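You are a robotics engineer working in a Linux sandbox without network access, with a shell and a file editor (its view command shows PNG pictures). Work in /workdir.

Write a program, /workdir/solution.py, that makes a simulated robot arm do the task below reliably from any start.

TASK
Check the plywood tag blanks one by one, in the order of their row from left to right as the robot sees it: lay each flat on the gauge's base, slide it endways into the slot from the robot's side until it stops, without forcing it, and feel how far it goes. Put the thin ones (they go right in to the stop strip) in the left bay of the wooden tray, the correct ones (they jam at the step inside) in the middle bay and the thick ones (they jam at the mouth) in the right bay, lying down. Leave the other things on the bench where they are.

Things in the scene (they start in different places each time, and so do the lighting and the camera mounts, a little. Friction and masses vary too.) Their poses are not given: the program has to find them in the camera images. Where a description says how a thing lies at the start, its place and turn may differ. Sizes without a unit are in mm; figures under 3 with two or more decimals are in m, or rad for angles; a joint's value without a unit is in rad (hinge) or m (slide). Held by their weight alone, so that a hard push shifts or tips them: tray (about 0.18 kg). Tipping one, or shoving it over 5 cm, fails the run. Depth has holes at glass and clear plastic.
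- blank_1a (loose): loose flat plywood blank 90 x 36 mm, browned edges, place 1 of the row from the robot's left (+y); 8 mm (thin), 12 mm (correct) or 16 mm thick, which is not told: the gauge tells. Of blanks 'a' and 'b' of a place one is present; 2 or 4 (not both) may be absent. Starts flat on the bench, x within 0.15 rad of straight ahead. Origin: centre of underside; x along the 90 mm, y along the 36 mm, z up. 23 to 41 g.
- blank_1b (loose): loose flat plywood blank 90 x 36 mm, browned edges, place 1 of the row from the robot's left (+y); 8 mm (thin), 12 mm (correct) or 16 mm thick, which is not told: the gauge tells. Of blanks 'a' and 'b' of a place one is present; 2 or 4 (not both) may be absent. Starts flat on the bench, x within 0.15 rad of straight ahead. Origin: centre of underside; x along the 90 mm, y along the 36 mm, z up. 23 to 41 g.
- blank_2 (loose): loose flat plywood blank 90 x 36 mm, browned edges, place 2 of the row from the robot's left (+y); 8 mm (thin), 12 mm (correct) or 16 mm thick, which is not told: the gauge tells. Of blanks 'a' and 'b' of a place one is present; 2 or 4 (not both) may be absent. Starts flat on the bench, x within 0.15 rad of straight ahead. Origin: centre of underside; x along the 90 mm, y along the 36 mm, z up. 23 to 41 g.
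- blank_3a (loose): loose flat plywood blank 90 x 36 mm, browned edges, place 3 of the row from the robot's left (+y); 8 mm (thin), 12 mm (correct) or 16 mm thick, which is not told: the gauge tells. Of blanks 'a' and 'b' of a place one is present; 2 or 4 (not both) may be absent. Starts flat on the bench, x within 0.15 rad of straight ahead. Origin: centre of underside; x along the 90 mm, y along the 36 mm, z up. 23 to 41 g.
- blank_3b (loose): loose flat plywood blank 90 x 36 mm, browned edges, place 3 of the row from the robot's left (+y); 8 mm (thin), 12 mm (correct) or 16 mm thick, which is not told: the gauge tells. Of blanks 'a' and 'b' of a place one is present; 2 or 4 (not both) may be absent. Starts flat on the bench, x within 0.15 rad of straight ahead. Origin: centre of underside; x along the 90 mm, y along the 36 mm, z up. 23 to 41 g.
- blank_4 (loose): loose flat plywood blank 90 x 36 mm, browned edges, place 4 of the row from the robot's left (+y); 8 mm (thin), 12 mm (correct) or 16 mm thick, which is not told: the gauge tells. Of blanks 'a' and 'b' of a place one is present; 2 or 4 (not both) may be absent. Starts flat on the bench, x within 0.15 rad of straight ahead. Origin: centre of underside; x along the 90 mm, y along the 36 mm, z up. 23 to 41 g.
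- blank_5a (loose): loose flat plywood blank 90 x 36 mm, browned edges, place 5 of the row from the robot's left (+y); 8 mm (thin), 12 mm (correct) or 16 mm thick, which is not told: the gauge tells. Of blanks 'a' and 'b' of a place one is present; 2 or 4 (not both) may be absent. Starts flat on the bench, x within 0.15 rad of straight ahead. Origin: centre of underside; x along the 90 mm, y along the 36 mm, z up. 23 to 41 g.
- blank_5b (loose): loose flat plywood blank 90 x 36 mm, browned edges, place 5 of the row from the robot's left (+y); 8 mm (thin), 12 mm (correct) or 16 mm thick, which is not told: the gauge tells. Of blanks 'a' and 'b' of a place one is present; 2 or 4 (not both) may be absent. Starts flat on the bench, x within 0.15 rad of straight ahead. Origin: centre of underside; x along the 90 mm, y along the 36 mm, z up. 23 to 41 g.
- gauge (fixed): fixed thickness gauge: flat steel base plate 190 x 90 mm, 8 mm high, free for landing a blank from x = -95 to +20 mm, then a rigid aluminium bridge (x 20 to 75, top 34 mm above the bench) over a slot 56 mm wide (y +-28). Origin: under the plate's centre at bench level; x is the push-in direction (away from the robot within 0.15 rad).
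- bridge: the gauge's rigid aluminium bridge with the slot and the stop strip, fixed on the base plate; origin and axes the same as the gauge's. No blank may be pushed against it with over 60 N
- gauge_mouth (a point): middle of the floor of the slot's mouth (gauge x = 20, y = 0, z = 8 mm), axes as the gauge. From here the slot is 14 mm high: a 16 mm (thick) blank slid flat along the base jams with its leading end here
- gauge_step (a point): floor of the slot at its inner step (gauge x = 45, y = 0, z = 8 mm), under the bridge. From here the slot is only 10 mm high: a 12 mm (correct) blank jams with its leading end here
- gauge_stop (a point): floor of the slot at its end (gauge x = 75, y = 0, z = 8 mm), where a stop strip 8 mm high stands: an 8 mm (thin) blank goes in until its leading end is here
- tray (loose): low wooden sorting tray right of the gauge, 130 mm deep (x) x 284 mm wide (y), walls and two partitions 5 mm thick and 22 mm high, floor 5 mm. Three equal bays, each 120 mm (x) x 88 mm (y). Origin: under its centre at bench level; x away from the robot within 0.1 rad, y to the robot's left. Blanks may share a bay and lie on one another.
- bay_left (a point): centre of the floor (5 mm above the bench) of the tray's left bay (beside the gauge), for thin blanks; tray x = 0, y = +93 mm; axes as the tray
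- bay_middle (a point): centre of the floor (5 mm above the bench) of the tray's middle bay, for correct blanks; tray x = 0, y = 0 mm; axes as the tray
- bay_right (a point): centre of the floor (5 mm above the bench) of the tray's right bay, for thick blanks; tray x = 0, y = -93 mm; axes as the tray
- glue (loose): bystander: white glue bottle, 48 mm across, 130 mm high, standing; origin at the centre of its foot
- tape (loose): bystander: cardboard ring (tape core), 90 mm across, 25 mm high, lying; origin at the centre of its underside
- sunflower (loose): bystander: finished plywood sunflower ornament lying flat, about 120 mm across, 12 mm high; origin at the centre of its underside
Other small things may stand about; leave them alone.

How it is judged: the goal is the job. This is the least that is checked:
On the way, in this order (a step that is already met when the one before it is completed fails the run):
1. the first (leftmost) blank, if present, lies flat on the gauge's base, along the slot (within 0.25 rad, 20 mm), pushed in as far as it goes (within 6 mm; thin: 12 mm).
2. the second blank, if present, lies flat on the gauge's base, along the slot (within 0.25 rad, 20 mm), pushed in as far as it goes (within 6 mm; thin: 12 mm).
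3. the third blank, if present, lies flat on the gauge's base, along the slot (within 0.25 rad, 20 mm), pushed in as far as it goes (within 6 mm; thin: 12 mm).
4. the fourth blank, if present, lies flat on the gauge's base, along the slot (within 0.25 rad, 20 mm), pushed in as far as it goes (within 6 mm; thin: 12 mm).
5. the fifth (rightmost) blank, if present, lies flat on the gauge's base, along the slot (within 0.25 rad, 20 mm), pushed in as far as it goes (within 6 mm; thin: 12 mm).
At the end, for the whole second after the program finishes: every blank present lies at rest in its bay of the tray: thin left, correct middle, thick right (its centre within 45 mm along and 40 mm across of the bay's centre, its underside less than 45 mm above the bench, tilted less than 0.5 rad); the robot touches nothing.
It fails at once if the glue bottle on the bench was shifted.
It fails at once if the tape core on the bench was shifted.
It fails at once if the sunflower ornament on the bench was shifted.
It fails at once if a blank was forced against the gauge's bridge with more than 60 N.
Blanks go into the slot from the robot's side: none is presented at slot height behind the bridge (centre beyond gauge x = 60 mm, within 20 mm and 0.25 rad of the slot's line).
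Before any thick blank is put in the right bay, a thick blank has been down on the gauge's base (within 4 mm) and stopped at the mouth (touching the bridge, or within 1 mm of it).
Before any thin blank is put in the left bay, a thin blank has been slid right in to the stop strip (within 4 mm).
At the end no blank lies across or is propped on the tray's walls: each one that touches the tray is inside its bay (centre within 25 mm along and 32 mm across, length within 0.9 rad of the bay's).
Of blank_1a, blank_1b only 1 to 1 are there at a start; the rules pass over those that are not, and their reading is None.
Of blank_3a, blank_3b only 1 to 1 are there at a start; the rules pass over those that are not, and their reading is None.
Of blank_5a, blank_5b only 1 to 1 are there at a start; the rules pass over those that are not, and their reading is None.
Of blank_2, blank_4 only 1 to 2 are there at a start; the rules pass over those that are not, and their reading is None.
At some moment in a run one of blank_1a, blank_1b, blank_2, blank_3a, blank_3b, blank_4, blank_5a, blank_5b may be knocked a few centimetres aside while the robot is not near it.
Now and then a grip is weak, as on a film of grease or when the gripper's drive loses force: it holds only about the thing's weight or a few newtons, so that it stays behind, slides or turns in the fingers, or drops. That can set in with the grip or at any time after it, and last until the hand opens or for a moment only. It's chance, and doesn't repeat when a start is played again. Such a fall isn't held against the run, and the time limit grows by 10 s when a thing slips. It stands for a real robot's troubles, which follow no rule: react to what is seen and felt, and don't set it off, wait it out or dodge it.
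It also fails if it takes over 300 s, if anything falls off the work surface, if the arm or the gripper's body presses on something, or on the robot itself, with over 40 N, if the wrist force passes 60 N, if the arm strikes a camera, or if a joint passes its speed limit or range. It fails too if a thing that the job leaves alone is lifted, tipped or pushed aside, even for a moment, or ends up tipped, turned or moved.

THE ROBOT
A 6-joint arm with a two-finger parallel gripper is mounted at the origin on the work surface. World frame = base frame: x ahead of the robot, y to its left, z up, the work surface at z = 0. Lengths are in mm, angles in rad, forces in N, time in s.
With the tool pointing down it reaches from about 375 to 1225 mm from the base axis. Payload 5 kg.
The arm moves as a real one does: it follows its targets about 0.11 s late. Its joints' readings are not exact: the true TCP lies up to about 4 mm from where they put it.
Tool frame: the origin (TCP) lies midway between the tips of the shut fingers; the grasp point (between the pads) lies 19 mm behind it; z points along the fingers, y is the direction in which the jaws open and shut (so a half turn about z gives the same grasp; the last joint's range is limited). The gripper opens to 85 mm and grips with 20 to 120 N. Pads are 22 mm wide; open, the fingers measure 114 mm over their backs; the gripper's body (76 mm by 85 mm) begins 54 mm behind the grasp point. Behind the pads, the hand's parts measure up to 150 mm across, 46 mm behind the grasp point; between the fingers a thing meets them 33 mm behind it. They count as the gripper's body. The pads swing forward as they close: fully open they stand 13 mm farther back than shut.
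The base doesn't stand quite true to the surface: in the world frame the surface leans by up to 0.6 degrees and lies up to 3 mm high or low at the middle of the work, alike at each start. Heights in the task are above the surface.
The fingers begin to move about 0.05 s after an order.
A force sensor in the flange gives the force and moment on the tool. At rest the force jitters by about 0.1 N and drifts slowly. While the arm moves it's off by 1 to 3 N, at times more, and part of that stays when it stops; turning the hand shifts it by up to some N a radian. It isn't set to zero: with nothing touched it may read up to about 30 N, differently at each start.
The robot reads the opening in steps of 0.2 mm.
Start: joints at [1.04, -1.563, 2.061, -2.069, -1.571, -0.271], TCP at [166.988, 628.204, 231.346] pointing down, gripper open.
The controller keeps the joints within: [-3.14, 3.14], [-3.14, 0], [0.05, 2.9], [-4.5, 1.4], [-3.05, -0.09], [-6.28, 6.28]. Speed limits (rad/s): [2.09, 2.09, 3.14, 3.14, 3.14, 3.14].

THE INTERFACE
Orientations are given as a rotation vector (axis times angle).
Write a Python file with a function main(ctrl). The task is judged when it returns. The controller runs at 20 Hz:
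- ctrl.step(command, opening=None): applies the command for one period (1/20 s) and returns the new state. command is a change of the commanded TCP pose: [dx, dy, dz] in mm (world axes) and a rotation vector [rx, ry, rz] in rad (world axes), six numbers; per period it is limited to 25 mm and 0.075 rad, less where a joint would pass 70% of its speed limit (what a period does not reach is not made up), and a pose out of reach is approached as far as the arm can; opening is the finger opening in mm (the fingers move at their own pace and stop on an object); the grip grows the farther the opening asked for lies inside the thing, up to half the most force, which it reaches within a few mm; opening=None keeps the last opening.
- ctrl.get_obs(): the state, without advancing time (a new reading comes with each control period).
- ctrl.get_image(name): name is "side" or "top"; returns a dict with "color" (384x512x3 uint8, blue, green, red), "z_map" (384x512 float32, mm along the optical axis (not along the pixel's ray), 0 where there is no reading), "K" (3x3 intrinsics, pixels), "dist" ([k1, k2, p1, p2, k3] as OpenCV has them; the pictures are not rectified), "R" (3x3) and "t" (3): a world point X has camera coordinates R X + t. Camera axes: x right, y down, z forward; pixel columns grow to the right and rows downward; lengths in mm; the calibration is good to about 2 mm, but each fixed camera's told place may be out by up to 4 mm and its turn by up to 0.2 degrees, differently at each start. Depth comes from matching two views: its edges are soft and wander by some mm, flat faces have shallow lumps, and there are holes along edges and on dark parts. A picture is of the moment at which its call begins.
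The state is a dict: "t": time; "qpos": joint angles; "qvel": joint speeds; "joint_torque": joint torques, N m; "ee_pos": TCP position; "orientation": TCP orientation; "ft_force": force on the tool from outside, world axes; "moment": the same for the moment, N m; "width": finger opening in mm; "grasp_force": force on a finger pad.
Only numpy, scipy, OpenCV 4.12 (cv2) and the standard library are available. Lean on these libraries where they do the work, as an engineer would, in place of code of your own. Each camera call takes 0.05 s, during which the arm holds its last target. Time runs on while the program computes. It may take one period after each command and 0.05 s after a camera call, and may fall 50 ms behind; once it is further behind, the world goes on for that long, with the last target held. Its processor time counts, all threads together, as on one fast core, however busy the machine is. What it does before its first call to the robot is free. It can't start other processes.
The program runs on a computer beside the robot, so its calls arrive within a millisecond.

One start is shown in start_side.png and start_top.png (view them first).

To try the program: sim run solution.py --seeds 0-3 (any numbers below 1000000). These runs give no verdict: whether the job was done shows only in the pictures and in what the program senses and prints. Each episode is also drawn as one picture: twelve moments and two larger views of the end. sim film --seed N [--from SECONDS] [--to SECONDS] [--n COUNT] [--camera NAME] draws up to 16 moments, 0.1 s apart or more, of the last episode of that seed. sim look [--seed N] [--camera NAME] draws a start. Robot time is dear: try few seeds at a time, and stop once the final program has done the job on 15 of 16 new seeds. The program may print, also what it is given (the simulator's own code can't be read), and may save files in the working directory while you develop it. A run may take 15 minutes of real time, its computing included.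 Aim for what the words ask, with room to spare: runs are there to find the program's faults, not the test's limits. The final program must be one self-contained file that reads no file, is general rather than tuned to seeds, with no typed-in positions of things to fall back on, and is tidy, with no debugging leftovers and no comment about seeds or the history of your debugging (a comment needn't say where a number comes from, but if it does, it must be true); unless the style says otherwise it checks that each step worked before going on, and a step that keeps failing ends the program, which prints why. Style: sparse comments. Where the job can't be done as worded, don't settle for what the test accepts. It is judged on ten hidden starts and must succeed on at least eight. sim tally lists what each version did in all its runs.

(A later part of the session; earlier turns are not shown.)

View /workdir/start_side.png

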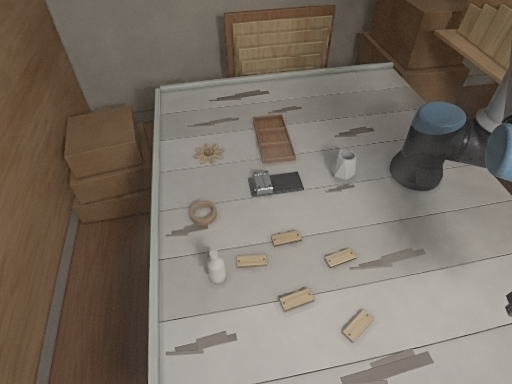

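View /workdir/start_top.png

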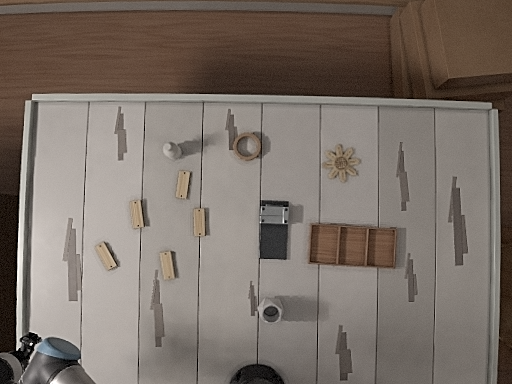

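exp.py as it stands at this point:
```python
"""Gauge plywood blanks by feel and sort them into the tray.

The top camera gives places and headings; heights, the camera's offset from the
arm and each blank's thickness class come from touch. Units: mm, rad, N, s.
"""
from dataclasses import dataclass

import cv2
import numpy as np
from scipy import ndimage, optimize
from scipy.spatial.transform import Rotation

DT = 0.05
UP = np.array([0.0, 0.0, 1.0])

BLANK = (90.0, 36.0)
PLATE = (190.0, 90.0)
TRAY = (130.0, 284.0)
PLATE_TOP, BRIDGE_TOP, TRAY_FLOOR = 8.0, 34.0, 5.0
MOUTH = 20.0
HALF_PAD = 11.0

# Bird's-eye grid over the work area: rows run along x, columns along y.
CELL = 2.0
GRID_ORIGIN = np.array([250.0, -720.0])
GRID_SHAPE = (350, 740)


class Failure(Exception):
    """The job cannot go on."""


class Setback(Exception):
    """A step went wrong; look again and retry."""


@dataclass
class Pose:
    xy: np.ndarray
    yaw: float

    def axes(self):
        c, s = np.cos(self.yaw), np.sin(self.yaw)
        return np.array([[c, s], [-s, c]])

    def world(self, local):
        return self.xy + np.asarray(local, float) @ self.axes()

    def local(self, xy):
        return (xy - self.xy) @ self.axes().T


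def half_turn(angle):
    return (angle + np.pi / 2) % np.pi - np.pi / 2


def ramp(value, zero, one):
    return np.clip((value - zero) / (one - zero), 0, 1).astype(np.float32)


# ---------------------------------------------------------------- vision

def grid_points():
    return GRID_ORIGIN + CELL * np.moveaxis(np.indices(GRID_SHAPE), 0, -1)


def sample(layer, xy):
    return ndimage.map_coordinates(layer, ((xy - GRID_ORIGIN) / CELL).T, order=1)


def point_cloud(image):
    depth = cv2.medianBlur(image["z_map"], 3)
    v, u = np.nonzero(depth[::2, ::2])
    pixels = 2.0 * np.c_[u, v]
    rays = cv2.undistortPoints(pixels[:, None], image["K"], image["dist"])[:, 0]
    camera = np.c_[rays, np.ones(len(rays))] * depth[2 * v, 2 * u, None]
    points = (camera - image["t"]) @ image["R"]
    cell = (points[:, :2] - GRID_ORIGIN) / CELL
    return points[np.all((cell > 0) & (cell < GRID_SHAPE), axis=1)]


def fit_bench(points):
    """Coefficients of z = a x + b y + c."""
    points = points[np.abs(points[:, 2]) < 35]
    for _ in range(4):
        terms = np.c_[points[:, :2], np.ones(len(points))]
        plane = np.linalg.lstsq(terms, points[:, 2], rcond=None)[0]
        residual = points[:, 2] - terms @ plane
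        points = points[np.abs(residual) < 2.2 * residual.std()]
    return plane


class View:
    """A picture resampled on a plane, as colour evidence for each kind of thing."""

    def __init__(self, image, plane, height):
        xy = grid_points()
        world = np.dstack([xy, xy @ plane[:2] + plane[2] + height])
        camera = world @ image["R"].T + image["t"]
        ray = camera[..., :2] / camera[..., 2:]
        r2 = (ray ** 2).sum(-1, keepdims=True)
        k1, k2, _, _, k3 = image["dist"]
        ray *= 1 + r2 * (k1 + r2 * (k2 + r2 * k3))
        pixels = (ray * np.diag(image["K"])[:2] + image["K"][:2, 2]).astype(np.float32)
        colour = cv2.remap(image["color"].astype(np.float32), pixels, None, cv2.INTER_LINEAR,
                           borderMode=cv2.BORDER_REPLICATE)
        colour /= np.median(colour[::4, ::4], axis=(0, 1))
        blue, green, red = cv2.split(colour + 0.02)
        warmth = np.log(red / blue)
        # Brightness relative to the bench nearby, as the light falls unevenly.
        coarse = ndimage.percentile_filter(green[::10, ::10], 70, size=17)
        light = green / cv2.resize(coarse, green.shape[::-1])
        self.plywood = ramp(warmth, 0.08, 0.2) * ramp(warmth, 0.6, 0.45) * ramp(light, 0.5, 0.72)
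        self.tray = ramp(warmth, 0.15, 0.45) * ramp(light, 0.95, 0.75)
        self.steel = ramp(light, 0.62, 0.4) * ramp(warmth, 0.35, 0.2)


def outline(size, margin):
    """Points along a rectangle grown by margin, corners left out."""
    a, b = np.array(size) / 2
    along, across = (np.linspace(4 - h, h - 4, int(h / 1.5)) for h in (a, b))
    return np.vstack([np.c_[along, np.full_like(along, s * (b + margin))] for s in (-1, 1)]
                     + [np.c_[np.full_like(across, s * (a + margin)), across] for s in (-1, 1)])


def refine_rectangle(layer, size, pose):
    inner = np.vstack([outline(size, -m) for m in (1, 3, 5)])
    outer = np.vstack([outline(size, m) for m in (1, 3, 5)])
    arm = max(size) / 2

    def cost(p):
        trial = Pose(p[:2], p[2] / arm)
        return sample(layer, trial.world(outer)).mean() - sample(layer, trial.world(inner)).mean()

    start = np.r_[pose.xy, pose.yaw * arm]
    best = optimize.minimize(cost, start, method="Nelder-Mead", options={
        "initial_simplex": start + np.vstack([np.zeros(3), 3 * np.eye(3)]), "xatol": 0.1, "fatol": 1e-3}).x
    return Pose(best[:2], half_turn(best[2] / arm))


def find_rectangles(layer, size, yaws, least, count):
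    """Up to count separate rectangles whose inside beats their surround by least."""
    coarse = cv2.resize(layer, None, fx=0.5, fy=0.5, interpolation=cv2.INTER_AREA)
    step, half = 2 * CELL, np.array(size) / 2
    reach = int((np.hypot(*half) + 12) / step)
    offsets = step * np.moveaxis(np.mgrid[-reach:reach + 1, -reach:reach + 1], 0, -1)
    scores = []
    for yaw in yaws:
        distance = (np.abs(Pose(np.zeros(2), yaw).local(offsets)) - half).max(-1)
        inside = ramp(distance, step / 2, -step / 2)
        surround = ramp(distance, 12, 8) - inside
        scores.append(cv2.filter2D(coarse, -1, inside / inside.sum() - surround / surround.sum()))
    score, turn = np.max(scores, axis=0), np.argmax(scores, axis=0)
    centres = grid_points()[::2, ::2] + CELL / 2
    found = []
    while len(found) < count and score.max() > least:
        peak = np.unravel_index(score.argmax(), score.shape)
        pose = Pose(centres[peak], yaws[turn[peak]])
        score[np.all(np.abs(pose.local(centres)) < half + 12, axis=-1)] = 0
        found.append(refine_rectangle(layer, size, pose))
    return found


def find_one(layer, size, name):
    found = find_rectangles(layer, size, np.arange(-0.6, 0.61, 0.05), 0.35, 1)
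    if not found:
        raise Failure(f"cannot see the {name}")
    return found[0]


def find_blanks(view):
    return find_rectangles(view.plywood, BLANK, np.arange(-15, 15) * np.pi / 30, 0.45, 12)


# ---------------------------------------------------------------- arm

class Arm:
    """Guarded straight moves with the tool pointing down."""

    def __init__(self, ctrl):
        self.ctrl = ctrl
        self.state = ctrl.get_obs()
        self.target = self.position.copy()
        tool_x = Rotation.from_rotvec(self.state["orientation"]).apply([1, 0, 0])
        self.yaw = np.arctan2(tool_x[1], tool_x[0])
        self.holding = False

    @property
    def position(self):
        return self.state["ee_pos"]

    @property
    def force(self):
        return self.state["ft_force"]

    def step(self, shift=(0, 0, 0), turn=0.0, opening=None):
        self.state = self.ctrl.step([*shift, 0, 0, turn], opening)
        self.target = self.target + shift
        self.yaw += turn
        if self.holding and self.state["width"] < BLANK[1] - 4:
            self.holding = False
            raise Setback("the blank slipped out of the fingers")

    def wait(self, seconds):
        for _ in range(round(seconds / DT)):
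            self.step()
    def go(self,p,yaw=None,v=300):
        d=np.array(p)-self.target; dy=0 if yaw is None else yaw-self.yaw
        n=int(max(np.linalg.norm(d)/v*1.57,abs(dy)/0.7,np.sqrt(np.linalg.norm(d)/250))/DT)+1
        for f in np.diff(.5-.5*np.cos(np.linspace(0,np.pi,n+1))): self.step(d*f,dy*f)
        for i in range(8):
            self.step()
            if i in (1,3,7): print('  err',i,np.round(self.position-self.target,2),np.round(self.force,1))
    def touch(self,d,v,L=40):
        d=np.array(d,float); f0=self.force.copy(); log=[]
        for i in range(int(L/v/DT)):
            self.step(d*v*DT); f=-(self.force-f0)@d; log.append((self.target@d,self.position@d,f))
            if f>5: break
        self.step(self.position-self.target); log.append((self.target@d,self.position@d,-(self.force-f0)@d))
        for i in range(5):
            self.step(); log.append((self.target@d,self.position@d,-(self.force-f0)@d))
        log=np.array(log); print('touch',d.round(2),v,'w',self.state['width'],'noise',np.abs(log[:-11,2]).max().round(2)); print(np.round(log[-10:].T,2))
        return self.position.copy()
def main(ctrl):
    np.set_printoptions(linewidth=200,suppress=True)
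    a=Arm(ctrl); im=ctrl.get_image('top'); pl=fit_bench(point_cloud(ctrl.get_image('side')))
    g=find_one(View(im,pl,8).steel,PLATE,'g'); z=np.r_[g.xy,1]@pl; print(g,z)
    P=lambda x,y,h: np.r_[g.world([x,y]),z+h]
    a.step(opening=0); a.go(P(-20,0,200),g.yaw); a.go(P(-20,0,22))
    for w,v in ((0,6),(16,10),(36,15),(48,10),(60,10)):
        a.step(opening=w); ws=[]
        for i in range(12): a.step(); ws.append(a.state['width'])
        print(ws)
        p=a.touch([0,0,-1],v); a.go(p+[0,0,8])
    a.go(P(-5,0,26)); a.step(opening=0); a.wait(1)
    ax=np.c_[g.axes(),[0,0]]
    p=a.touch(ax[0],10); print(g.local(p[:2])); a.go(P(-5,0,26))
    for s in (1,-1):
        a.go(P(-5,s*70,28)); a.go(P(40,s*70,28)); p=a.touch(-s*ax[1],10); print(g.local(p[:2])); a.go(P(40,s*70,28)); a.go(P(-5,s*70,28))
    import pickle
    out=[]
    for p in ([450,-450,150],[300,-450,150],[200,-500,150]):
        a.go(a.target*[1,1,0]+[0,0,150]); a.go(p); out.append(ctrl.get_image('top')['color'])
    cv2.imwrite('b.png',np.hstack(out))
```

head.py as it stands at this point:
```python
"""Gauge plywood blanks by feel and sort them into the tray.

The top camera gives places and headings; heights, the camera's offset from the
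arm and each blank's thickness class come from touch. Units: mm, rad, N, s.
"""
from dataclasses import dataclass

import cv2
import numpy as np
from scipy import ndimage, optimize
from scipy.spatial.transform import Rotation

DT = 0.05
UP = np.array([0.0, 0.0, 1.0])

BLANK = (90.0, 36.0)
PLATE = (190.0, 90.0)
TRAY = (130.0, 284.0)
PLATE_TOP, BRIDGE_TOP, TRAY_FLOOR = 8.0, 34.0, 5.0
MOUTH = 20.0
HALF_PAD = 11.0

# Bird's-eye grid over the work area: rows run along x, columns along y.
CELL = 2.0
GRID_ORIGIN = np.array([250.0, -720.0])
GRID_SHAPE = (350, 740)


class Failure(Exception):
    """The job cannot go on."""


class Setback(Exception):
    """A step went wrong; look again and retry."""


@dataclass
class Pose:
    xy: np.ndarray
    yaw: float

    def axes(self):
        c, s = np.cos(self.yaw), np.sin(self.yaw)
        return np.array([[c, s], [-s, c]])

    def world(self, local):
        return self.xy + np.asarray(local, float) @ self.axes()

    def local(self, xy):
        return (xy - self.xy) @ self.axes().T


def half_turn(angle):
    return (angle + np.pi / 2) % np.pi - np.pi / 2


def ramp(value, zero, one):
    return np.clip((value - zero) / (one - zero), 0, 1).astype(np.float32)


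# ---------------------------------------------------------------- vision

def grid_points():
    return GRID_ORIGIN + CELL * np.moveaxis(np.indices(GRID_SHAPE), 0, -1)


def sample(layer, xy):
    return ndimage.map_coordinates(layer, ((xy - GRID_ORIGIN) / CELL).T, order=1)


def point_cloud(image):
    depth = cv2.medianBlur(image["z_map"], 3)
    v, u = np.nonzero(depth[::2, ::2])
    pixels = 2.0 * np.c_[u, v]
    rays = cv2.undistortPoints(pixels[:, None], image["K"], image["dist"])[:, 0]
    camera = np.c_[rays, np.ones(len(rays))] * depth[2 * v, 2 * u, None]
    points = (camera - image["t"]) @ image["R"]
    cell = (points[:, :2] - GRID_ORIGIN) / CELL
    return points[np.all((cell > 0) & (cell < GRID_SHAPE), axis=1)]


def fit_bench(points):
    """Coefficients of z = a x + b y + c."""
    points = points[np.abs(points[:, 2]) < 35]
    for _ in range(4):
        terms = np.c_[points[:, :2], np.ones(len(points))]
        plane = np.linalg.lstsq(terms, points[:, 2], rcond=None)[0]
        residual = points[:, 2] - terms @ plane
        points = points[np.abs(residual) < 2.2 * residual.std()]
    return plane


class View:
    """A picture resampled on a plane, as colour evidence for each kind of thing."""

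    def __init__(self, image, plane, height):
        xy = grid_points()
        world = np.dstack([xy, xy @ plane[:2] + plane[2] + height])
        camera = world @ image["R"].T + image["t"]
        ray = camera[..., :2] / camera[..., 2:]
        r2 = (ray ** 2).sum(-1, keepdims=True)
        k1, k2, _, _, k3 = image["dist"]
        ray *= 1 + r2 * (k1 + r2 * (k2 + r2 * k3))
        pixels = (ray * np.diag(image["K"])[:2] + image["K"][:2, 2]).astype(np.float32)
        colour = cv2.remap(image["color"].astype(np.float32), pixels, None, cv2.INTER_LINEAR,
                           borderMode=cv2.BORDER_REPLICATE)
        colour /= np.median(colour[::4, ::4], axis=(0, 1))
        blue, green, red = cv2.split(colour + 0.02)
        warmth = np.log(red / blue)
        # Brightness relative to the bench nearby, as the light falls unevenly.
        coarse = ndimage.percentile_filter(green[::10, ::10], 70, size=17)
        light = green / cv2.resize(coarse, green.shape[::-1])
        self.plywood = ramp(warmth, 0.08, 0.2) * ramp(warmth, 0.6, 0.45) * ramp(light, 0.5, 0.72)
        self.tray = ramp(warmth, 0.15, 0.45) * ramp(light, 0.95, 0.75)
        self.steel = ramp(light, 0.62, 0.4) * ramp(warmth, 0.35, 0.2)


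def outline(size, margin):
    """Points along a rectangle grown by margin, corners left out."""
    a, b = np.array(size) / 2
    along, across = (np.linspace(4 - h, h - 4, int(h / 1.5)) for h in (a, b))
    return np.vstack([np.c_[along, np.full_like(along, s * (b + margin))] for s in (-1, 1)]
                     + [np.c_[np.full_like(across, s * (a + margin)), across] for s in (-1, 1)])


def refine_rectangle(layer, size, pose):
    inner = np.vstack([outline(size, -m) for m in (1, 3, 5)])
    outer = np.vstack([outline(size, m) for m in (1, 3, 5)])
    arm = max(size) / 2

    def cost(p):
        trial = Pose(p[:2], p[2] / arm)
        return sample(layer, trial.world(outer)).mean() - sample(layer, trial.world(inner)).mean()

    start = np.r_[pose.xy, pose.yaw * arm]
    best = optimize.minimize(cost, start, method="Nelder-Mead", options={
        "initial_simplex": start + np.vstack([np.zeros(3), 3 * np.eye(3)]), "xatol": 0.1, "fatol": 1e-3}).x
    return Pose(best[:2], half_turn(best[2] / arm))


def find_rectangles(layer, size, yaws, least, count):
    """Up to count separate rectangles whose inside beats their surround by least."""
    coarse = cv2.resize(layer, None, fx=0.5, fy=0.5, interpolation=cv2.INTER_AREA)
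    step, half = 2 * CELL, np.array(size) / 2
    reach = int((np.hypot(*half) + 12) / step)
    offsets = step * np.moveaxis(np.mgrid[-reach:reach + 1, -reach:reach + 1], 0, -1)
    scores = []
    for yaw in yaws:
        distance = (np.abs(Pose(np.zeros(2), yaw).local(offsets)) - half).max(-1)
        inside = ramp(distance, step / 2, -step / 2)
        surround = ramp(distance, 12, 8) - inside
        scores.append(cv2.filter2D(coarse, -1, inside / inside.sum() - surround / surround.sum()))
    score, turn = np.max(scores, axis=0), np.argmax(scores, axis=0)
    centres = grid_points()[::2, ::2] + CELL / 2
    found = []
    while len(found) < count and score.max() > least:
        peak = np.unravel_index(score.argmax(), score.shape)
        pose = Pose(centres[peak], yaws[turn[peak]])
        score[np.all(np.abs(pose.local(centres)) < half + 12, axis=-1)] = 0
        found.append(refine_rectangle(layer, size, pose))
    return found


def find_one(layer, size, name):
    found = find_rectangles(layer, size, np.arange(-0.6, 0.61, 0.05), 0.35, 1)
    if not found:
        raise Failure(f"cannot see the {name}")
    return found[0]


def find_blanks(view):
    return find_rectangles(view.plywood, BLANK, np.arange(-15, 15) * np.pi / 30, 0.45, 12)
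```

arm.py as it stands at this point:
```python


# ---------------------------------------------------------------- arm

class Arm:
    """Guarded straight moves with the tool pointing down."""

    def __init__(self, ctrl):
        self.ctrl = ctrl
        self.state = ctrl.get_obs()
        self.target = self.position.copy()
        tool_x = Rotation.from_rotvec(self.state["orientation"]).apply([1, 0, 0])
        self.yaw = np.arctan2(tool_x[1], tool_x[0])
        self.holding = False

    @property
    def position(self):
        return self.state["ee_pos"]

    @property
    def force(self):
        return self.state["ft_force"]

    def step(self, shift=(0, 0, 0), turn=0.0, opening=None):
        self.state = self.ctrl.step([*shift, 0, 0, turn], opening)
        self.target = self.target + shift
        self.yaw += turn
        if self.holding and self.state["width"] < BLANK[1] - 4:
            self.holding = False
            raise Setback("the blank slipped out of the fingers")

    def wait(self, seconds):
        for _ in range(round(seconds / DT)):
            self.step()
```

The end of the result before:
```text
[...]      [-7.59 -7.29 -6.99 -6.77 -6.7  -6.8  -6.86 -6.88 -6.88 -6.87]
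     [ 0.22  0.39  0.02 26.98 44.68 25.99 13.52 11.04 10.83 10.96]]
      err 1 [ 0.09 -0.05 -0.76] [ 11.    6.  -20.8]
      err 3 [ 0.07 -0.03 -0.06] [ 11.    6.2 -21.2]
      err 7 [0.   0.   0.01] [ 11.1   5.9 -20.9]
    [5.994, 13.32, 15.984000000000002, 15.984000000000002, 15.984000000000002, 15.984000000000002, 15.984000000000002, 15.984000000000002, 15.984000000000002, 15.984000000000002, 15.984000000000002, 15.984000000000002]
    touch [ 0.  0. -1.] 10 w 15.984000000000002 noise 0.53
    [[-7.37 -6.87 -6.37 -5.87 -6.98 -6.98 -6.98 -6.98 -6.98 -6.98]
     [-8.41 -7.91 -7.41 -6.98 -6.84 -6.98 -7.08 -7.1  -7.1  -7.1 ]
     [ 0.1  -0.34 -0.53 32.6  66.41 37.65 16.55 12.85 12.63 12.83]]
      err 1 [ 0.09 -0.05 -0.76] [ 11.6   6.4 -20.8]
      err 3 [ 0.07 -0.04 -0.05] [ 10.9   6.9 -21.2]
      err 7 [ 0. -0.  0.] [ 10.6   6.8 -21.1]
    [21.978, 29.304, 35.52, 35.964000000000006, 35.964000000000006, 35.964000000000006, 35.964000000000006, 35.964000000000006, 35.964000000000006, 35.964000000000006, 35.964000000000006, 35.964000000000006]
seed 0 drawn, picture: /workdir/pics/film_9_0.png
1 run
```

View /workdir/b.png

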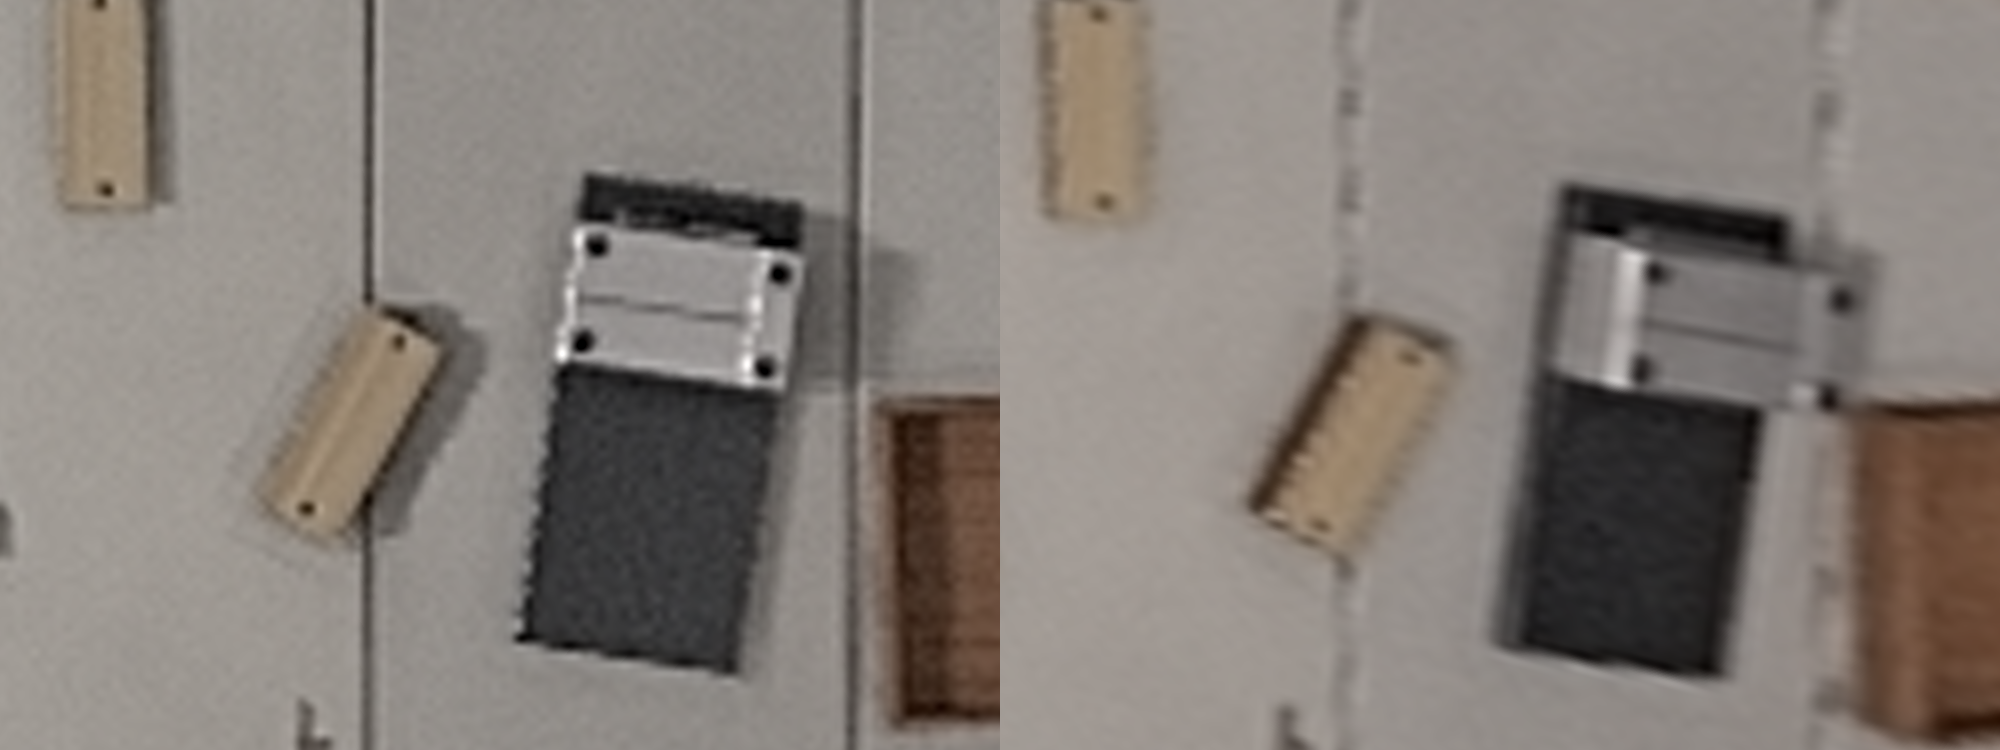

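```bash
cd /workdir; sed -i 's/if f>5: break/if f>3: break/; s/self.step(self.position-self.target); log/self.step(self.position-self.target-2*d); log/; s/((0,6),(16,10),(36,15),(48,10),(60,10))/((0,3),(36,4),(48,4),(60,4))/; s/a.go(p+\[0,0,8\])/a.go(p+[0,0,1])/; s/a.go(P(-20,0,22))/a.go(P(-20,0,13))/; s/ax\[0\],10)/ax[0],6)/; s/ax\[1\],10)/ax[1],6)/; s/if i in (1,3,7)/if i in ()/' exp.py; sim run exp.py --seeds 0
```

View /workdir/b.png

```text
seed 0: ran (41.58 s, 0.13 s of it while the program computed)
  peaks (forces smoothed over 0.04 s; joint_speed as a share of its limit): {'wrist_N': 19.65, 'joint_speed': 0.39}
  printed:
    Pose(xy=array([ 480.39790461, -114.8884495 ]), yaw=np.float64(-0.14271833237193854)) -2.733733010710627
    [0.0, 0.0, 0.0, 0.0, 0.0, 0.0, 0.0, 0.0, 0.0, 0.0, 0.0, 0.0]
    touch [ 0.  0. -1.] 3 w 0.0 noise 0.33
    [[-6.97 -6.82 -6.67 -6.52 -8.87 -8.87 -8.87 -8.87 -8.87 -8.87]
     [-7.28 -7.13 -6.98 -6.87 -6.87 -7.46 -8.22 -8.63 -8.81 -8.85]
     [ 0.12  0.24  0.03 10.89 12.97  0.2   0.92  0.53  0.33  0.29]]
    [5.994, 13.32, 20.868000000000002, 28.194, 35.076, 35.964000000000006, 35.964000000000006, 35.964000000000006, 35.964000000000006, 35.964000000000006, 35.964000000000006, 35.964000000000006]
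    touch [ 0.  0. -1.] 4 w 35.964000000000006 noise 0.5
    [[-6.05 -5.85 -5.65 -5.45 -7.87 -7.87 -7.87 -7.87 -7.87 -7.87]
     [-6.47 -6.27 -6.07 -5.87 -5.83 -6.42 -7.21 -7.63 -7.8  -7.86]
     [ 0.49  0.65  0.7   3.52 11.75  0.57  1.   -0.08 -0.1  -0.15]]
    [41.958000000000006, 47.508, 47.952, 47.952, 47.952, 47.952, 47.952, 47.952, 47.952, 47.952, 47.952, 47.952]
    touch [ 0.  0. -1.] 4 w 47.952 noise 1.2
    [[-4.26 -4.06 -3.86 -3.66 -6.12 -6.12 -6.12 -6.12 -6.12 -6.12]
     [-4.67 -4.47 -4.28 -4.12 -4.11 -4.69 -5.47 -5.89 -6.06 -6.11]
     [ 0.81  0.72  1.1  15.47 19.92  0.82  0.55  0.59  0.55  0.41]]
    [53.946, 59.496, 59.94, 59.94, 59.94, 59.94, 59.94, 59.94, 59.94, 59.94, 59.94, 59.94]
    touch [ 0.  0. -1.] 4 w 59.94 noise 0.43
    [[-1.91 -1.71 -1.51 -1.31 -3.75 -3.75 -3.75 -3.75 -3.75 -3.75]
     [-2.33 -2.13 -1.93 -1.75 -1.73 -2.31 -3.09 -3.51 -3.68 -3.74]
     [ 0.41  0.37  0.76  9.17 15.77  0.07  0.47  0.2   0.08 -0.18]]
    touch [ 0.99 -0.14  0.  ] 6 w 0.0 noise 0.89
    [[498.85 499.15 499.45 499.75 496.92 496.92 496.92 496.92 496.92 496.92]
     [498.23 498.53 498.82 498.92 498.91 498.42 497.63 497.17 496.99 496.94]
     [ -0.08  -0.15   1.9    8.41  10.48  -0.97  -0.03  -0.33  -0.15  -0.34]]
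    [5.08357753 0.03053903]
    touch [-0.14 -0.99 -0.  ] 6 w 0.0 noise 1.25
    [[-7.81 -7.51 -7.21 -6.91 -9.68 -9.68 -9.68 -9.68 -9.68 -9.68]
     [-8.43 -8.14 -7.86 -7.68 -7.66 -8.28 -8.99 -9.41 -9.59 -9.66]
     [ 0.72  0.36  1.91  4.85  5.75  0.69  0.45  0.68  0.58  0.56]]
    [39.94635869 55.05055096]
    touch [0.14 0.99 0.  ] 6 w 0.0 noise 0.45
    [[-106.69 -106.39 -106.09 -105.79 -108.53 -108.53 -108.53 -108.53 -108.53 -108.53]
     [-107.31 -107.   -106.72 -106.53 -106.49 -107.11 -107.84 -108.26 -108.43 -108.49]
     [  -0.01    0.1     1.58    4.15    5.09   -0.01   -0.04   -0.07   -0.4    -0.22]]
    [ 39.98919567 -63.10190968]
seed 0 drawn, picture: /workdir/pics/film_10_0.png
1 run
```

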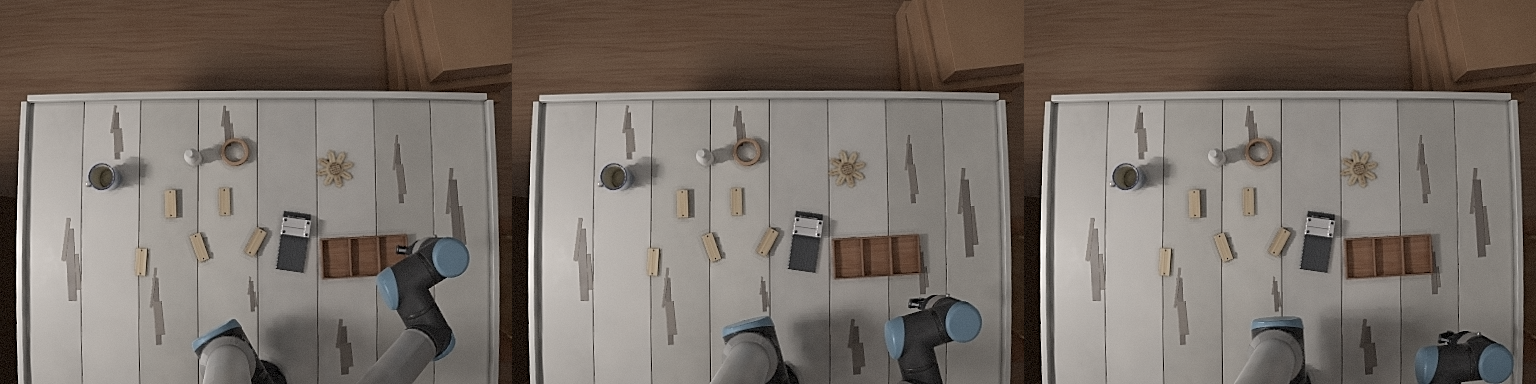

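```bash
cd /workdir; python3 - <<'E'
s=open('head.py').read()
s=s.replace('''MOUTH = 20.0
HALF_PAD = 11.0
''','''MOUTH = 20.0
LANDING = -35.0  # gauge x of a blank's centre as it is laid down

HALF_PAD, FINGER = 11.0, 14.5
GRIP_OPENING, PUSH_OPENING, RELEASE_OPENING, WIDE_OPENING = 28.0, 10.0, 44.0, 58.0
GRIP_HEIGHT, PUSH_HEIGHT, CARRY_HEIGHT = 0.5, 2.5, 55.0
PARK = np.array([280.0, -480.0, 150.0])  # out of the top camera's way
MIN_RADIUS = 385.0
# Contact is far stiffer along the fingers than across them.
FEEL_DOWN, FEEL_ACROSS = 4.0, 10.0
CONTACT_FORCE, COLLISION_FORCE = 3.5, 20.0
MAX_TRIES = 5
''')
s=s.replace('''GRID_ORIGIN = np.array([250.0, -720.0])
GRID_SHAPE = (350, 740)
''','''GRID_ORIGIN = np.array([210.0, -720.0])
GRID_SHAPE = (370, 740)
VIEW_HEIGHT = 12.0
''')
s=s.replace('''def half_turn(''','''@dataclass(frozen=True)
class Kind:
    name: str
    thickness: float
    stop: float  # gauge x at which the leading end stops
    bay: float  # tray y of its bay


KINDS = (Kind("thin", 8, 75, 93), Kind("correct", 12, 45, 0), Kind("thick", 16, MOUTH, -93))


@dataclass(eq=False)
class Blank:
    number: int
    pose: Pose
    kind: Kind = None
    visible: bool = True
    disturbed: bool = False
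    tries: int = 0


def half_turn(''')
s=s.replace("ramp(warmth, 0.08, 0.2)","ramp(warmth, 0.06, 0.16)")
s+='''

def box_distance(pose, size, xy):
    """Signed distance from points to a rectangle."""
    over = np.abs(pose.local(xy)) - np.array(size) / 2
    return np.linalg.norm(np.maximum(over, 0), axis=-1) + np.minimum(over.max(-1), 0)
'''
open('head.py','w').write(s)
E
cat > arm.py <<'E'


# ---------------------------------------------------------------- arm

def pad_retreat(opening):
    """How far the fingertips stand back from the TCP at this opening."""
    return np.interp(opening, [16, 36, 48, 60, 85], [0, 1.0, 2.7, 5.1, 13])


class Arm:
    """Guarded straight moves with the tool pointing down."""

    def __init__(self, ctrl):
        self.ctrl = ctrl
        self.state = ctrl.get_obs()
        self.target = self.position.copy()
        tool_x = Rotation.from_rotvec(self.state["orientation"]).apply([1, 0, 0])
        self.yaw = np.arctan2(tool_x[1], tool_x[0])
        self.holding = False

    @property
    def position(self):
        return self.state["ee_pos"]

    @property
    def force(self):
        return self.state["ft_force"]

    def step(self, shift=(0, 0, 0), turn=0.0, opening=None):
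        self.state = self.ctrl.step([*shift, 0, 0, turn], opening)
        self.target = self.target + shift
        self.yaw += turn
        if self.holding and self.state["width"] < BLANK[1] - 4:
            self.holding = False
            raise Setback("the blank slipped out of the fingers")

    def wait(self, seconds):
        for _ in range(round(seconds / DT)):
            self.step()

    def move(self, goal, yaw=None, speed=400.0):
        shift = goal - self.target
        turn = 0.0 if yaw is None else yaw - self.yaw
        length = np.linalg.norm(shift)
        duration = max(length / speed * np.pi / 2, np.sqrt(length / 200), abs(turn) / 0.7)
        progress = 0.5 - 0.5 * np.cos(np.linspace(0, np.pi, int(duration / DT) + 2))
        free = self.force.copy()
        for share in np.diff(progress):
            self.step(shift * share, turn * share)
            if np.linalg.norm(self.force - free) > COLLISION_FORCE:
                self.step(self.position - self.target - 3 * shift / max(length, 1))
                self.wait(0.3)
                raise Setback("the hand met something on its way")
        self.wait(0.15)
        if np.linalg.norm(self.position - self.target) > 4:
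            self.wait(0.4)
            self.target = self.position.copy()
            raise Setback("the arm did not reach its goal")

    def feel(self, direction, distance, speed):
        """Creep until contact and back off; the TCP at contact, or None if there was none."""
        self.wait(0.15)
        end = self.target @ direction + distance
        free = self.force.copy()
        while self.target @ direction < end:
            self.step(direction * speed * DT)
            if (free - self.force) @ direction > CONTACT_FORCE:
                contact, loaded = self.position.copy(), self.force.copy()
                self.step(direction * ((contact - self.target) @ direction - 1.5))
                self.wait(0.3)
                free = self.force.copy()
                # Sensor drift, unlike contact, does not ease off with the arm.
                if (free - loaded) @ direction > CONTACT_FORCE / 2:
                    return contact
        self.wait(0.2)
        return None

    def fingers(self, opening):
        """Order an opening and return the width at which the fingers come to rest."""
        self.holding = False
        self.step(opening=opening)
        widths = [self.state["width"]]
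        while len(widths) < 5 or (np.ptp(widths[-3:]) > 0.3 and len(widths) < 40):
            self.step()
            widths.append(self.state["width"])
        return widths[-1]

    def grip(self):
        width = self.fingers(GRIP_OPENING)
        if abs(width - BLANK[1]) > 3:
            raise Setback(f"the fingers closed to {width:.0f} mm, not on the blank")
        self.holding = True


# ---------------------------------------------------------------- job

class Job:
    def __init__(self, ctrl):
        self.ctrl = ctrl
        self.arm = Arm(ctrl)
        self.offset = np.zeros(2)  # arm coordinates less camera coordinates
        self.lift = 0.0  # bench height as felt less bench height as seen
        self.piles = {kind: [] for kind in KINDS}
        self.survey()

    def survey(self):
        top, side = (self.ctrl.get_image(name) for name in ("top", "side"))
        clouds = [point_cloud(top), point_cloud(side)]
        planes = [fit_bench(cloud) for cloud in clouds]
        self.plane = planes[1]
        for cloud, plane in zip(clouds, planes):
            cloud[:, 2] -= cloud[:, :2] @ plane[:2] + plane[2]
        points = np.vstack(clouds)
        self.tall = points[(points[:, 2] > 50) & (points[:, 2] < 200)]
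        self.camera = -top["R"].T @ top["t"]

        view = View(top, self.plane, VIEW_HEIGHT)
        self.gauge = find_one(View(top, self.plane, PLATE_TOP).steel, PLATE, "gauge")
        self.tray = find_one(view.tray, TRAY, "tray")
        poses = sorted(find_blanks(view), key=lambda pose: -pose.xy[1])
        if not 4 <= len(poses) <= 5:
            raise Failure(f"expected 4 or 5 blanks but saw {len(poses)}")
        self.pending = [Blank(i + 1, pose) for i, pose in enumerate(poses)]

        # Low wooden and cardboard bystanders, which depth is too coarse to show.
        xy = grid_points()
        mask = (view.plywood + view.tray > 0.6) & (box_distance(self.tray, TRAY, xy) > 10)
        for pose in poses:
            mask &= box_distance(pose, BLANK, xy) > 10
        mask = ndimage.binary_opening(mask, np.ones((4, 4)))
        self.bystander_distance = CELL * ndimage.distance_transform_edt(~mask)

    def point(self, xy, height):
        """The arm's coordinates for a place the camera saw, at a height above the bench."""
        return np.r_[xy + self.offset, xy @ self.plane[:2] + self.plane[2] + self.lift + height]

    def height(self, position):
        return position[2] - self.point(position[:2] - self.offset, 0)[2]

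    def on_gauge(self, x, height, y=0.0):
        return self.point(self.gauge.world([x, y]), PLATE_TOP + height)

    def gauge_axis(self, index):
        return np.r_[self.gauge.axes()[index], self.gauge.axes()[index] @ self.plane[:2]]

    def pile_top(self, kind):
        return TRAY_FLOOR + kind.thickness * len(self.piles[kind])

    def travel(self, xy, yaw, height=CARRY_HEIGHT, opening=None):
        """Rise, cross over to xy clear of tall things, and stay up."""
        arm = self.arm
        start = arm.target[:2] - self.offset
        for place in np.linspace(start, xy, 30):
            near = box_distance(Pose(place, yaw), (110, 150), self.tall[:, :2]) < 0
            if near.sum() > 3:
                height = max(height, self.tall[near, 2].max() + 30)
        if self.height(arm.target) < height - 3:
            arm.move(self.point(start, height))
        if opening is not None:
            arm.step(opening=opening)
        arm.move(self.point(xy, height), yaw, 250.0 if arm.holding else 400.0)

    def touch(self, direction, distance, speed, what):
        contact = self.arm.feel(direction, distance, speed)
        if contact is None:
            raise Setback(f"did not feel {what}")
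        return contact

    def calibrate(self):
        """Feel the gauge's plate and three faces of its bridge to line the camera up with the arm."""
        arm = self.arm
        self.travel(self.gauge.world([-8, 0]), self.gauge.yaw, 150, opening=0)
        arm.move(self.on_gauge(-8, 13))
        self.lift += self.height(self.touch(-UP, 26, FEEL_DOWN, "the gauge's plate")) - PLATE_TOP

        level = BRIDGE_TOP - PLATE_TOP - 6
        arm.move(self.on_gauge(-8, level))
        contacts = [self.touch(self.gauge_axis(0), 32, FEEL_ACROSS, "the bridge's front")]
        for side in (1, -1):
            arm.move(self.on_gauge(0, level + 20))
            arm.move(self.on_gauge(36, level + 20, 74 * side))
            arm.move(self.on_gauge(36, level, 74 * side))
            contacts.append(self.touch(-side * self.gauge_axis(1), 30, FEEL_ACROSS, "the bridge's side"))
            arm.move(arm.target + 20 * UP + 3 * side * self.gauge_axis(1))
        front, left, right = (self.gauge.local(contact[:2] - self.offset) for contact in contacts)
        error = np.array([front[0] + HALF_PAD - MOUTH, (left[1] + right[1]) / 2])
        self.offset = self.offset + error @ self.gauge.axes()
        LOG("calib", error, self.lift, left[1] - right[1], self.gauge, self.tray)

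    def seen_at(self, pose, height):
        """Correct a pose for the parallax of a top face at this height."""
        scale = (self.camera[2] - height) / (self.camera[2] - VIEW_HEIGHT)
        return Pose(self.camera[:2] + (pose.xy - self.camera[:2]) * scale, pose.yaw)

    def lies_in_bay(self, pose, kind, top):
        corners = self.seen_at(pose, top).world(np.array([[1, 1], [1, -1], [-1, 1], [-1, -1]]) * BLANK / 2)
        return np.all(np.abs(self.tray.local(corners) - [0, kind.bay]) < [61, 47])

    def look(self):
        """Find the tray and the blanks again, and strike off the one in hand if it is in its bay."""
        self.travel(PARK[:2], self.arm.yaw, PARK[2])
        image = self.ctrl.get_image("top")
        view = View(image, self.plane, VIEW_HEIGHT)
        self.tray = refine_rectangle(view.tray, TRAY, self.tray)
        current = self.pending[0]
        loose, filled = [], set()
        for pose in find_blanks(view):
            homes = [kind for kind in KINDS if (self.piles[kind] or kind is current.kind)
                     and self.lies_in_bay(pose, kind, self.pile_top(kind) + kind.thickness * (kind is current.kind))]
            filled.update(homes)
            if not homes:
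                loose.append(pose)
        SAVE(image)
        LOG("look", [(p.xy.round(), round(p.yaw, 2)) for p in loose], [k.name for k in filled], self.tray)

        tops = [pile[-1] for kind, pile in self.piles.items() if pile and kind is not current.kind]
        matches = match(self.pending + tops, loose)
        for blank in self.pending + tops:
            blank.visible = blank in matches
            blank.pose = matches.get(blank, blank.pose)
        if not current.visible and current.kind in filled:
            self.piles[current.kind].append(self.pending.pop(0))
            print(f"blank {current.number} lies in the {current.kind.name} bay")
        for blank in tops:
            if blank.visible:
                blank.disturbed = True
                self.pending.append(self.piles[blank.kind].pop())

    def clearance(self, blank, xy):
        """Distance from points to the nearest thing that would hold up a finger."""
        boxes = [(other.pose, BLANK) for other in self.pending if other is not blank]
        boxes.append((Pose(self.gauge.world([47.5, 0]), self.gauge.yaw), (55, PLATE[1])))
        if box_distance(self.gauge, PLATE, blank.pose.xy) > 0:
            boxes.append((self.gauge, PLATE))
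        in_bay = np.max([-box_distance(Pose(self.tray.world([0, kind.bay]), self.tray.yaw), (120, 88), xy)
                         for kind in KINDS], axis=0)
        walls = np.maximum(box_distance(self.tray, TRAY, xy), in_bay)
        return np.min([walls, sample(self.bystander_distance, xy)]
                      + [box_distance(pose, size, xy) for pose, size in boxes])

    def plan_grip(self, blank):
        """Place along the blank and opening that leave the fingers most room, the middle preferred."""
        def merit(option):
            along, opening = option
            fingers = [[along + x, side * (opening / 2 + y)] for side in (-1, 1)
                       for x in np.linspace(-HALF_PAD, HALF_PAD, 5) for y in np.linspace(0, FINGER, 4)]
            room = min(self.clearance(blank, blank.pose.world(fingers)), (opening - BLANK[1]) / 2)
            return min(room, 6) + 0.1 * room - 0.1 * abs(along)

        return max(((along, opening) for along in range(-30, 31, 6)
                    for opening in (WIDE_OPENING, 52, 48, RELEASE_OPENING)), key=merit)

    def pick(self, blank):
        """Grip the blank across its width; returns how far ahead of its centre it is held."""
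        arm = self.arm
        along, opening = self.plan_grip(blank)
        xy = blank.pose.world([along, 0])
        self.travel(xy, blank.pose.yaw, opening=opening)
        # A blank that has fallen may lie on anything.
        near_tray = box_distance(self.tray, TRAY, xy) < 50
        start = 42 if blank.disturbed and (near_tray or box_distance(self.gauge, PLATE, xy) < 50) else 18
        floor = -8
        for kind, pile in self.piles.items():
            if pile and box_distance(pile[-1].pose, BLANK, xy) < 10:
                floor = self.pile_top(kind)
                start = max(start, floor + 20)
        retreat = pad_retreat(opening)
        arm.move(self.point(xy, start - retreat))
        contact = arm.feel(-UP, start - floor, FEEL_DOWN)
        bottom = arm.target if contact is None else contact
        LOG("pick", along, opening, round(self.height(bottom) + retreat, 1))
        arm.move(bottom + (retreat + GRIP_HEIGHT) * UP)
        blank.disturbed = True
        arm.grip()
        return along

    def set_down(self, xy, surface):
        """Lower the held blank until it rests and let go; returns how much too high it rested."""
        arm = self.arm
        arm.move(self.point(xy, surface + 14), speed=60.0)
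        contact = arm.feel(-UP, 20, FEEL_DOWN)
        if contact is not None:
            arm.move(contact + 0.4 * UP)
        arm.fingers(RELEASE_OPENING)
        LOG("set", contact is None, round(self.height(arm.target) - surface - GRIP_HEIGHT, 1))
        return self.height(arm.target) - surface - GRIP_HEIGHT

    def push_in(self):
        """Slide the blank lying on the plate in with the fingertips; returns its leading end's gauge x."""
        arm = self.arm
        behind = LANDING - BLANK[0] / 2 - HALF_PAD - 7
        arm.fingers(WIDE_OPENING)
        arm.move(self.on_gauge(behind, PUSH_HEIGHT), speed=120.0)
        if arm.fingers(PUSH_OPENING) > PUSH_OPENING + 3:
            raise Setback("the blank lies too far back on the plate")
        reach = HALF_PAD + BLANK[0]
        contact = arm.feel(self.gauge_axis(0), KINDS[0].stop + 8 - reach - behind, FEEL_ACROSS)
        if contact is None:
            raise Setback("there is no blank on the gauge")
        return self.gauge.local(contact[:2] - self.offset)[0] + reach

    def draw_out(self, lead):
        """Bring the blank back to the landing place and end up holding its middle."""
        arm = self.arm
        centre = lead - BLANK[0] / 2
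        hold = min(centre, MOUTH - HALF_PAD - 8)
        arm.fingers(WIDE_OPENING)
        arm.move(self.on_gauge(hold, GRIP_HEIGHT), speed=120.0)
        arm.grip()
        arm.move(self.on_gauge(hold + LANDING - centre, GRIP_HEIGHT), speed=60.0)
        if centre - hold > 3:
            arm.fingers(RELEASE_OPENING + 6)
            arm.move(self.on_gauge(LANDING, GRIP_HEIGHT))
            arm.grip()

    def check(self, blank, along):
        """Gauge the held blank; it is held by its middle afterwards."""
        xy = self.gauge.world([LANDING + along, 0])
        self.travel(xy, self.gauge.yaw)
        if self.set_down(xy, PLATE_TOP) > 6:
            raise Setback("the blank did not land flat")
        # Part way into the slot it is hidden from the camera, so retries go by feel.
        for _ in range(3):
            lead = self.push_in()
            kind = min(KINDS, key=lambda k: abs(k.stop - lead))
            if abs(kind.stop - lead) < 4:
                blank.kind = kind
                print(f"blank {blank.number} went {lead - MOUTH:.1f} mm into the slot: {kind.name}")
            else:
                print(f"blank {blank.number} stuck between the stops, {lead - MOUTH:.1f} mm in")
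            try:
                self.draw_out(lead)
            except Setback as setback:
                print(f"blank {blank.number}: {setback}")
                continue
            if blank.kind:
                return
        raise Setback("the blank could not be gauged and drawn out")

    def stow(self, blank, along):
        """Carry the blank round the tray's front, so that a fall cannot put it in a wrong bay."""
        kind = blank.kind
        height = max(CARRY_HEIGHT, self.pile_top(kind) + 18)
        side = self.tray.local(self.arm.target[:2] - self.offset)[1]
        lane = [KINDS[0].bay + 20] if side > TRAY[1] / 2 and kind is not KINDS[0] else []
        for y in lane + [kind.bay]:
            xy = self.tray.world([-(TRAY[0] + BLANK[0]) / 2 - 5, y])
            self.travel(xy * max(1, MIN_RADIUS / np.linalg.norm(xy)), self.tray.yaw, height)
        xy = self.tray.world([along, kind.bay])
        self.travel(xy, self.tray.yaw, height)
        self.set_down(xy, self.pile_top(kind))

    def handle(self, blank):
        arm = self.arm
        if not blank.visible:
            raise Setback("it is not to be seen")
        along = self.pick(blank)
        try:
            if blank.kind is None:
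                self.check(blank, along)
                along = 0
            self.stow(blank, along)
        finally:
            blank.pose = Pose(arm.position[:2] - self.offset, arm.yaw)

    def let_go(self):
        if self.arm.holding:
            self.arm.holding = False
            self.arm.feel(-UP, self.height(self.arm.target), FEEL_DOWN)
        self.arm.fingers(max(RELEASE_OPENING, self.arm.state["width"] + 4))

    def run(self):
        self.calibrate()
        self.look()
        while self.pending:
            blank = self.pending[0]
            blank.tries += 1
            if blank.tries > MAX_TRIES:
                raise Failure(f"blank {blank.number} is still not in its bay after {MAX_TRIES} tries")
            try:
                self.handle(blank)
            except Setback as setback:
                print(f"blank {blank.number}: {setback}")
                LOG("at", self.arm.position.round())
                self.let_go()
            self.look()


def match(blanks, poses, reach=130.0):
    """Pair blanks with the poses seen nearest to where they last were."""
    cost = np.full((len(blanks), len(poses) + len(blanks)), reach ** 2)
    for j, pose in enumerate(poses):
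        cost[:, j] = [np.sum((blank.pose.xy - pose.xy) ** 2) for blank in blanks]
    return {blanks[i]: poses[j] for i, j in zip(*optimize.linear_sum_assignment(cost)) if j < len(poses)}


def main(ctrl):
    try:
        Job(ctrl).run()
        print("all blanks are sorted")
    except (Failure, Setback) as reason:
        print(f"stopped: {reason}")
E
cat > build.sh <<'E'
cat head.py arm.py | grep -v '^ *\(LOG\|SAVE\)(' > solution.py
cat head.py arm.py > dev.py; cat >> dev.py <<'F'
import pickle,time
_m=main
def main(ctrl):
    global LOG,SAVE
    np.set_printoptions(precision=2,suppress=True)
    tag=int(time.time()*1000)%10**8; print('tag',tag)
    def LOG(*a): print('  [%.1f]'%ctrl.get_obs()['t'],*[str(x).replace('np.float64','').replace('array','') for x in a])
    def SAVE(im): pickle.dump(im,open('data/l_%d_%03d.pkl'%(tag,ctrl.get_obs()['t']),'wb'))
    _m(ctrl)
F
E
sh build.sh; sim run dev.py --seeds 0-1
```

```text
seed 0: ran (88.41 s, 1.11 s of it while the program computed)
  peaks (forces smoothed over 0.04 s; joint_speed as a share of its limit): {'wrist_N': 23.68, 'joint_speed': 0.57}
  printed:
    tag 22143146
      [21.7] calib [-1.82 -4.15] 1.8211506868881386 102.91787279995756 Pose(xy=([ 480.36, -114.89]), yaw=(-0.14238915075090341)) Pose(xy=([ 430.75, -348.88]), yaw=(0.04212496201854243))
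      [24.4] look [(([612., 109.]), (0.0)), (([604., 286.]), (0.03)), (([480.,  11.]), (-0.5)), (([463., 191.]), (0.34)), (([418., 382.]), (-0.05))] [] Pose(xy=([ 430.75, -348.88]), yaw=(0.04212496201854243))
      [34.1] pick 0 58.0 -1.1
      [44.2] set False 0.6
    blank 1 went 54.9 mm into the slot: thin
    blank 1: the hand met something on its way
    blank 1 went 54.9 mm into the slot: thin
    blank 1: the hand met something on its way
    blank 1 went 54.9 mm into the slot: thin
    blank 1: the hand met something on its way
    blank 1: the blank could not be gauged and drawn out
      [80.9] at [ 470. -118.    8.]
      [84.7] look [(([612., 109.]), (0.0)), (([534., 298.]), (0.04)), (([480.,  11.]), (-0.5)), (([463., 191.]), (0.33))] [] Pose(xy=([ 430.73, -348.79]), yaw=(0.04198876257461581))
    blank 1: it is not to be seen
      [84.7] at [ 278. -484.  147.]
      [85.3] look [(([612., 109.]), (-0.0)), (([534., 298.]), (0.04)), (([480.,  11.]), (-0.5)), (([463., 191.]), (0.34))] [] Pose(xy=([ 430.75, -348.95]), yaw=(0.04224872474366026))
    blank 1: it is not to be seen
      [85.3] at [ 278. -484.  147.]
      [85.9] look [(([612., 109.]), (-0.0)), (([534., 298.]), (0.04)), (([480.,  11.]), (-0.5)), (([464., 191.]), (0.33))] [] Pose(xy=([ 430.76, -348.78]), yaw=(0.0421776224641075))
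    blank 1: it is not to be seen
      [85.9] at [ 278. -484.  147.]
      [86.5] look [(([612., 109.]), (0.0)), (([534., 298.]), (0.04)), (([480.,  11.]), (-0.5)), (([463., 191.]), (0.34))] [] Pose(xy=([ 430.74, -348.94]), yaw=(0.041960263788883845))
    blank 1: it is not to be seen
      [86.5] at [ 278. -484.  147.]
      [87.1] look [(([612., 109.]), (0.0)), (([534., 298.]), (0.04)), (([480.,  11.]), (-0.5)), (([463., 191.]), (0.34))] [] Pose(xy=([ 430.8 , -348.97]), yaw=(0.04322327970766637))
    stopped: blank 1 is still not in its bay after 5 tries
seed 1: ran (18.17 s, 0.47 s of it while the program computed)
  peaks (forces smoothed over 0.04 s; joint_speed as a share of its limit): {'wrist_N': 19.0, 'joint_speed': 0.5}
  printed:
    tag 22143147
    stopped: did not feel the bridge's side
seed 0 drawn, picture: /workdir/pics/film_12_0.png
seed 1 drawn, picture: /workdir/pics/film_12_1.png
2 run
```

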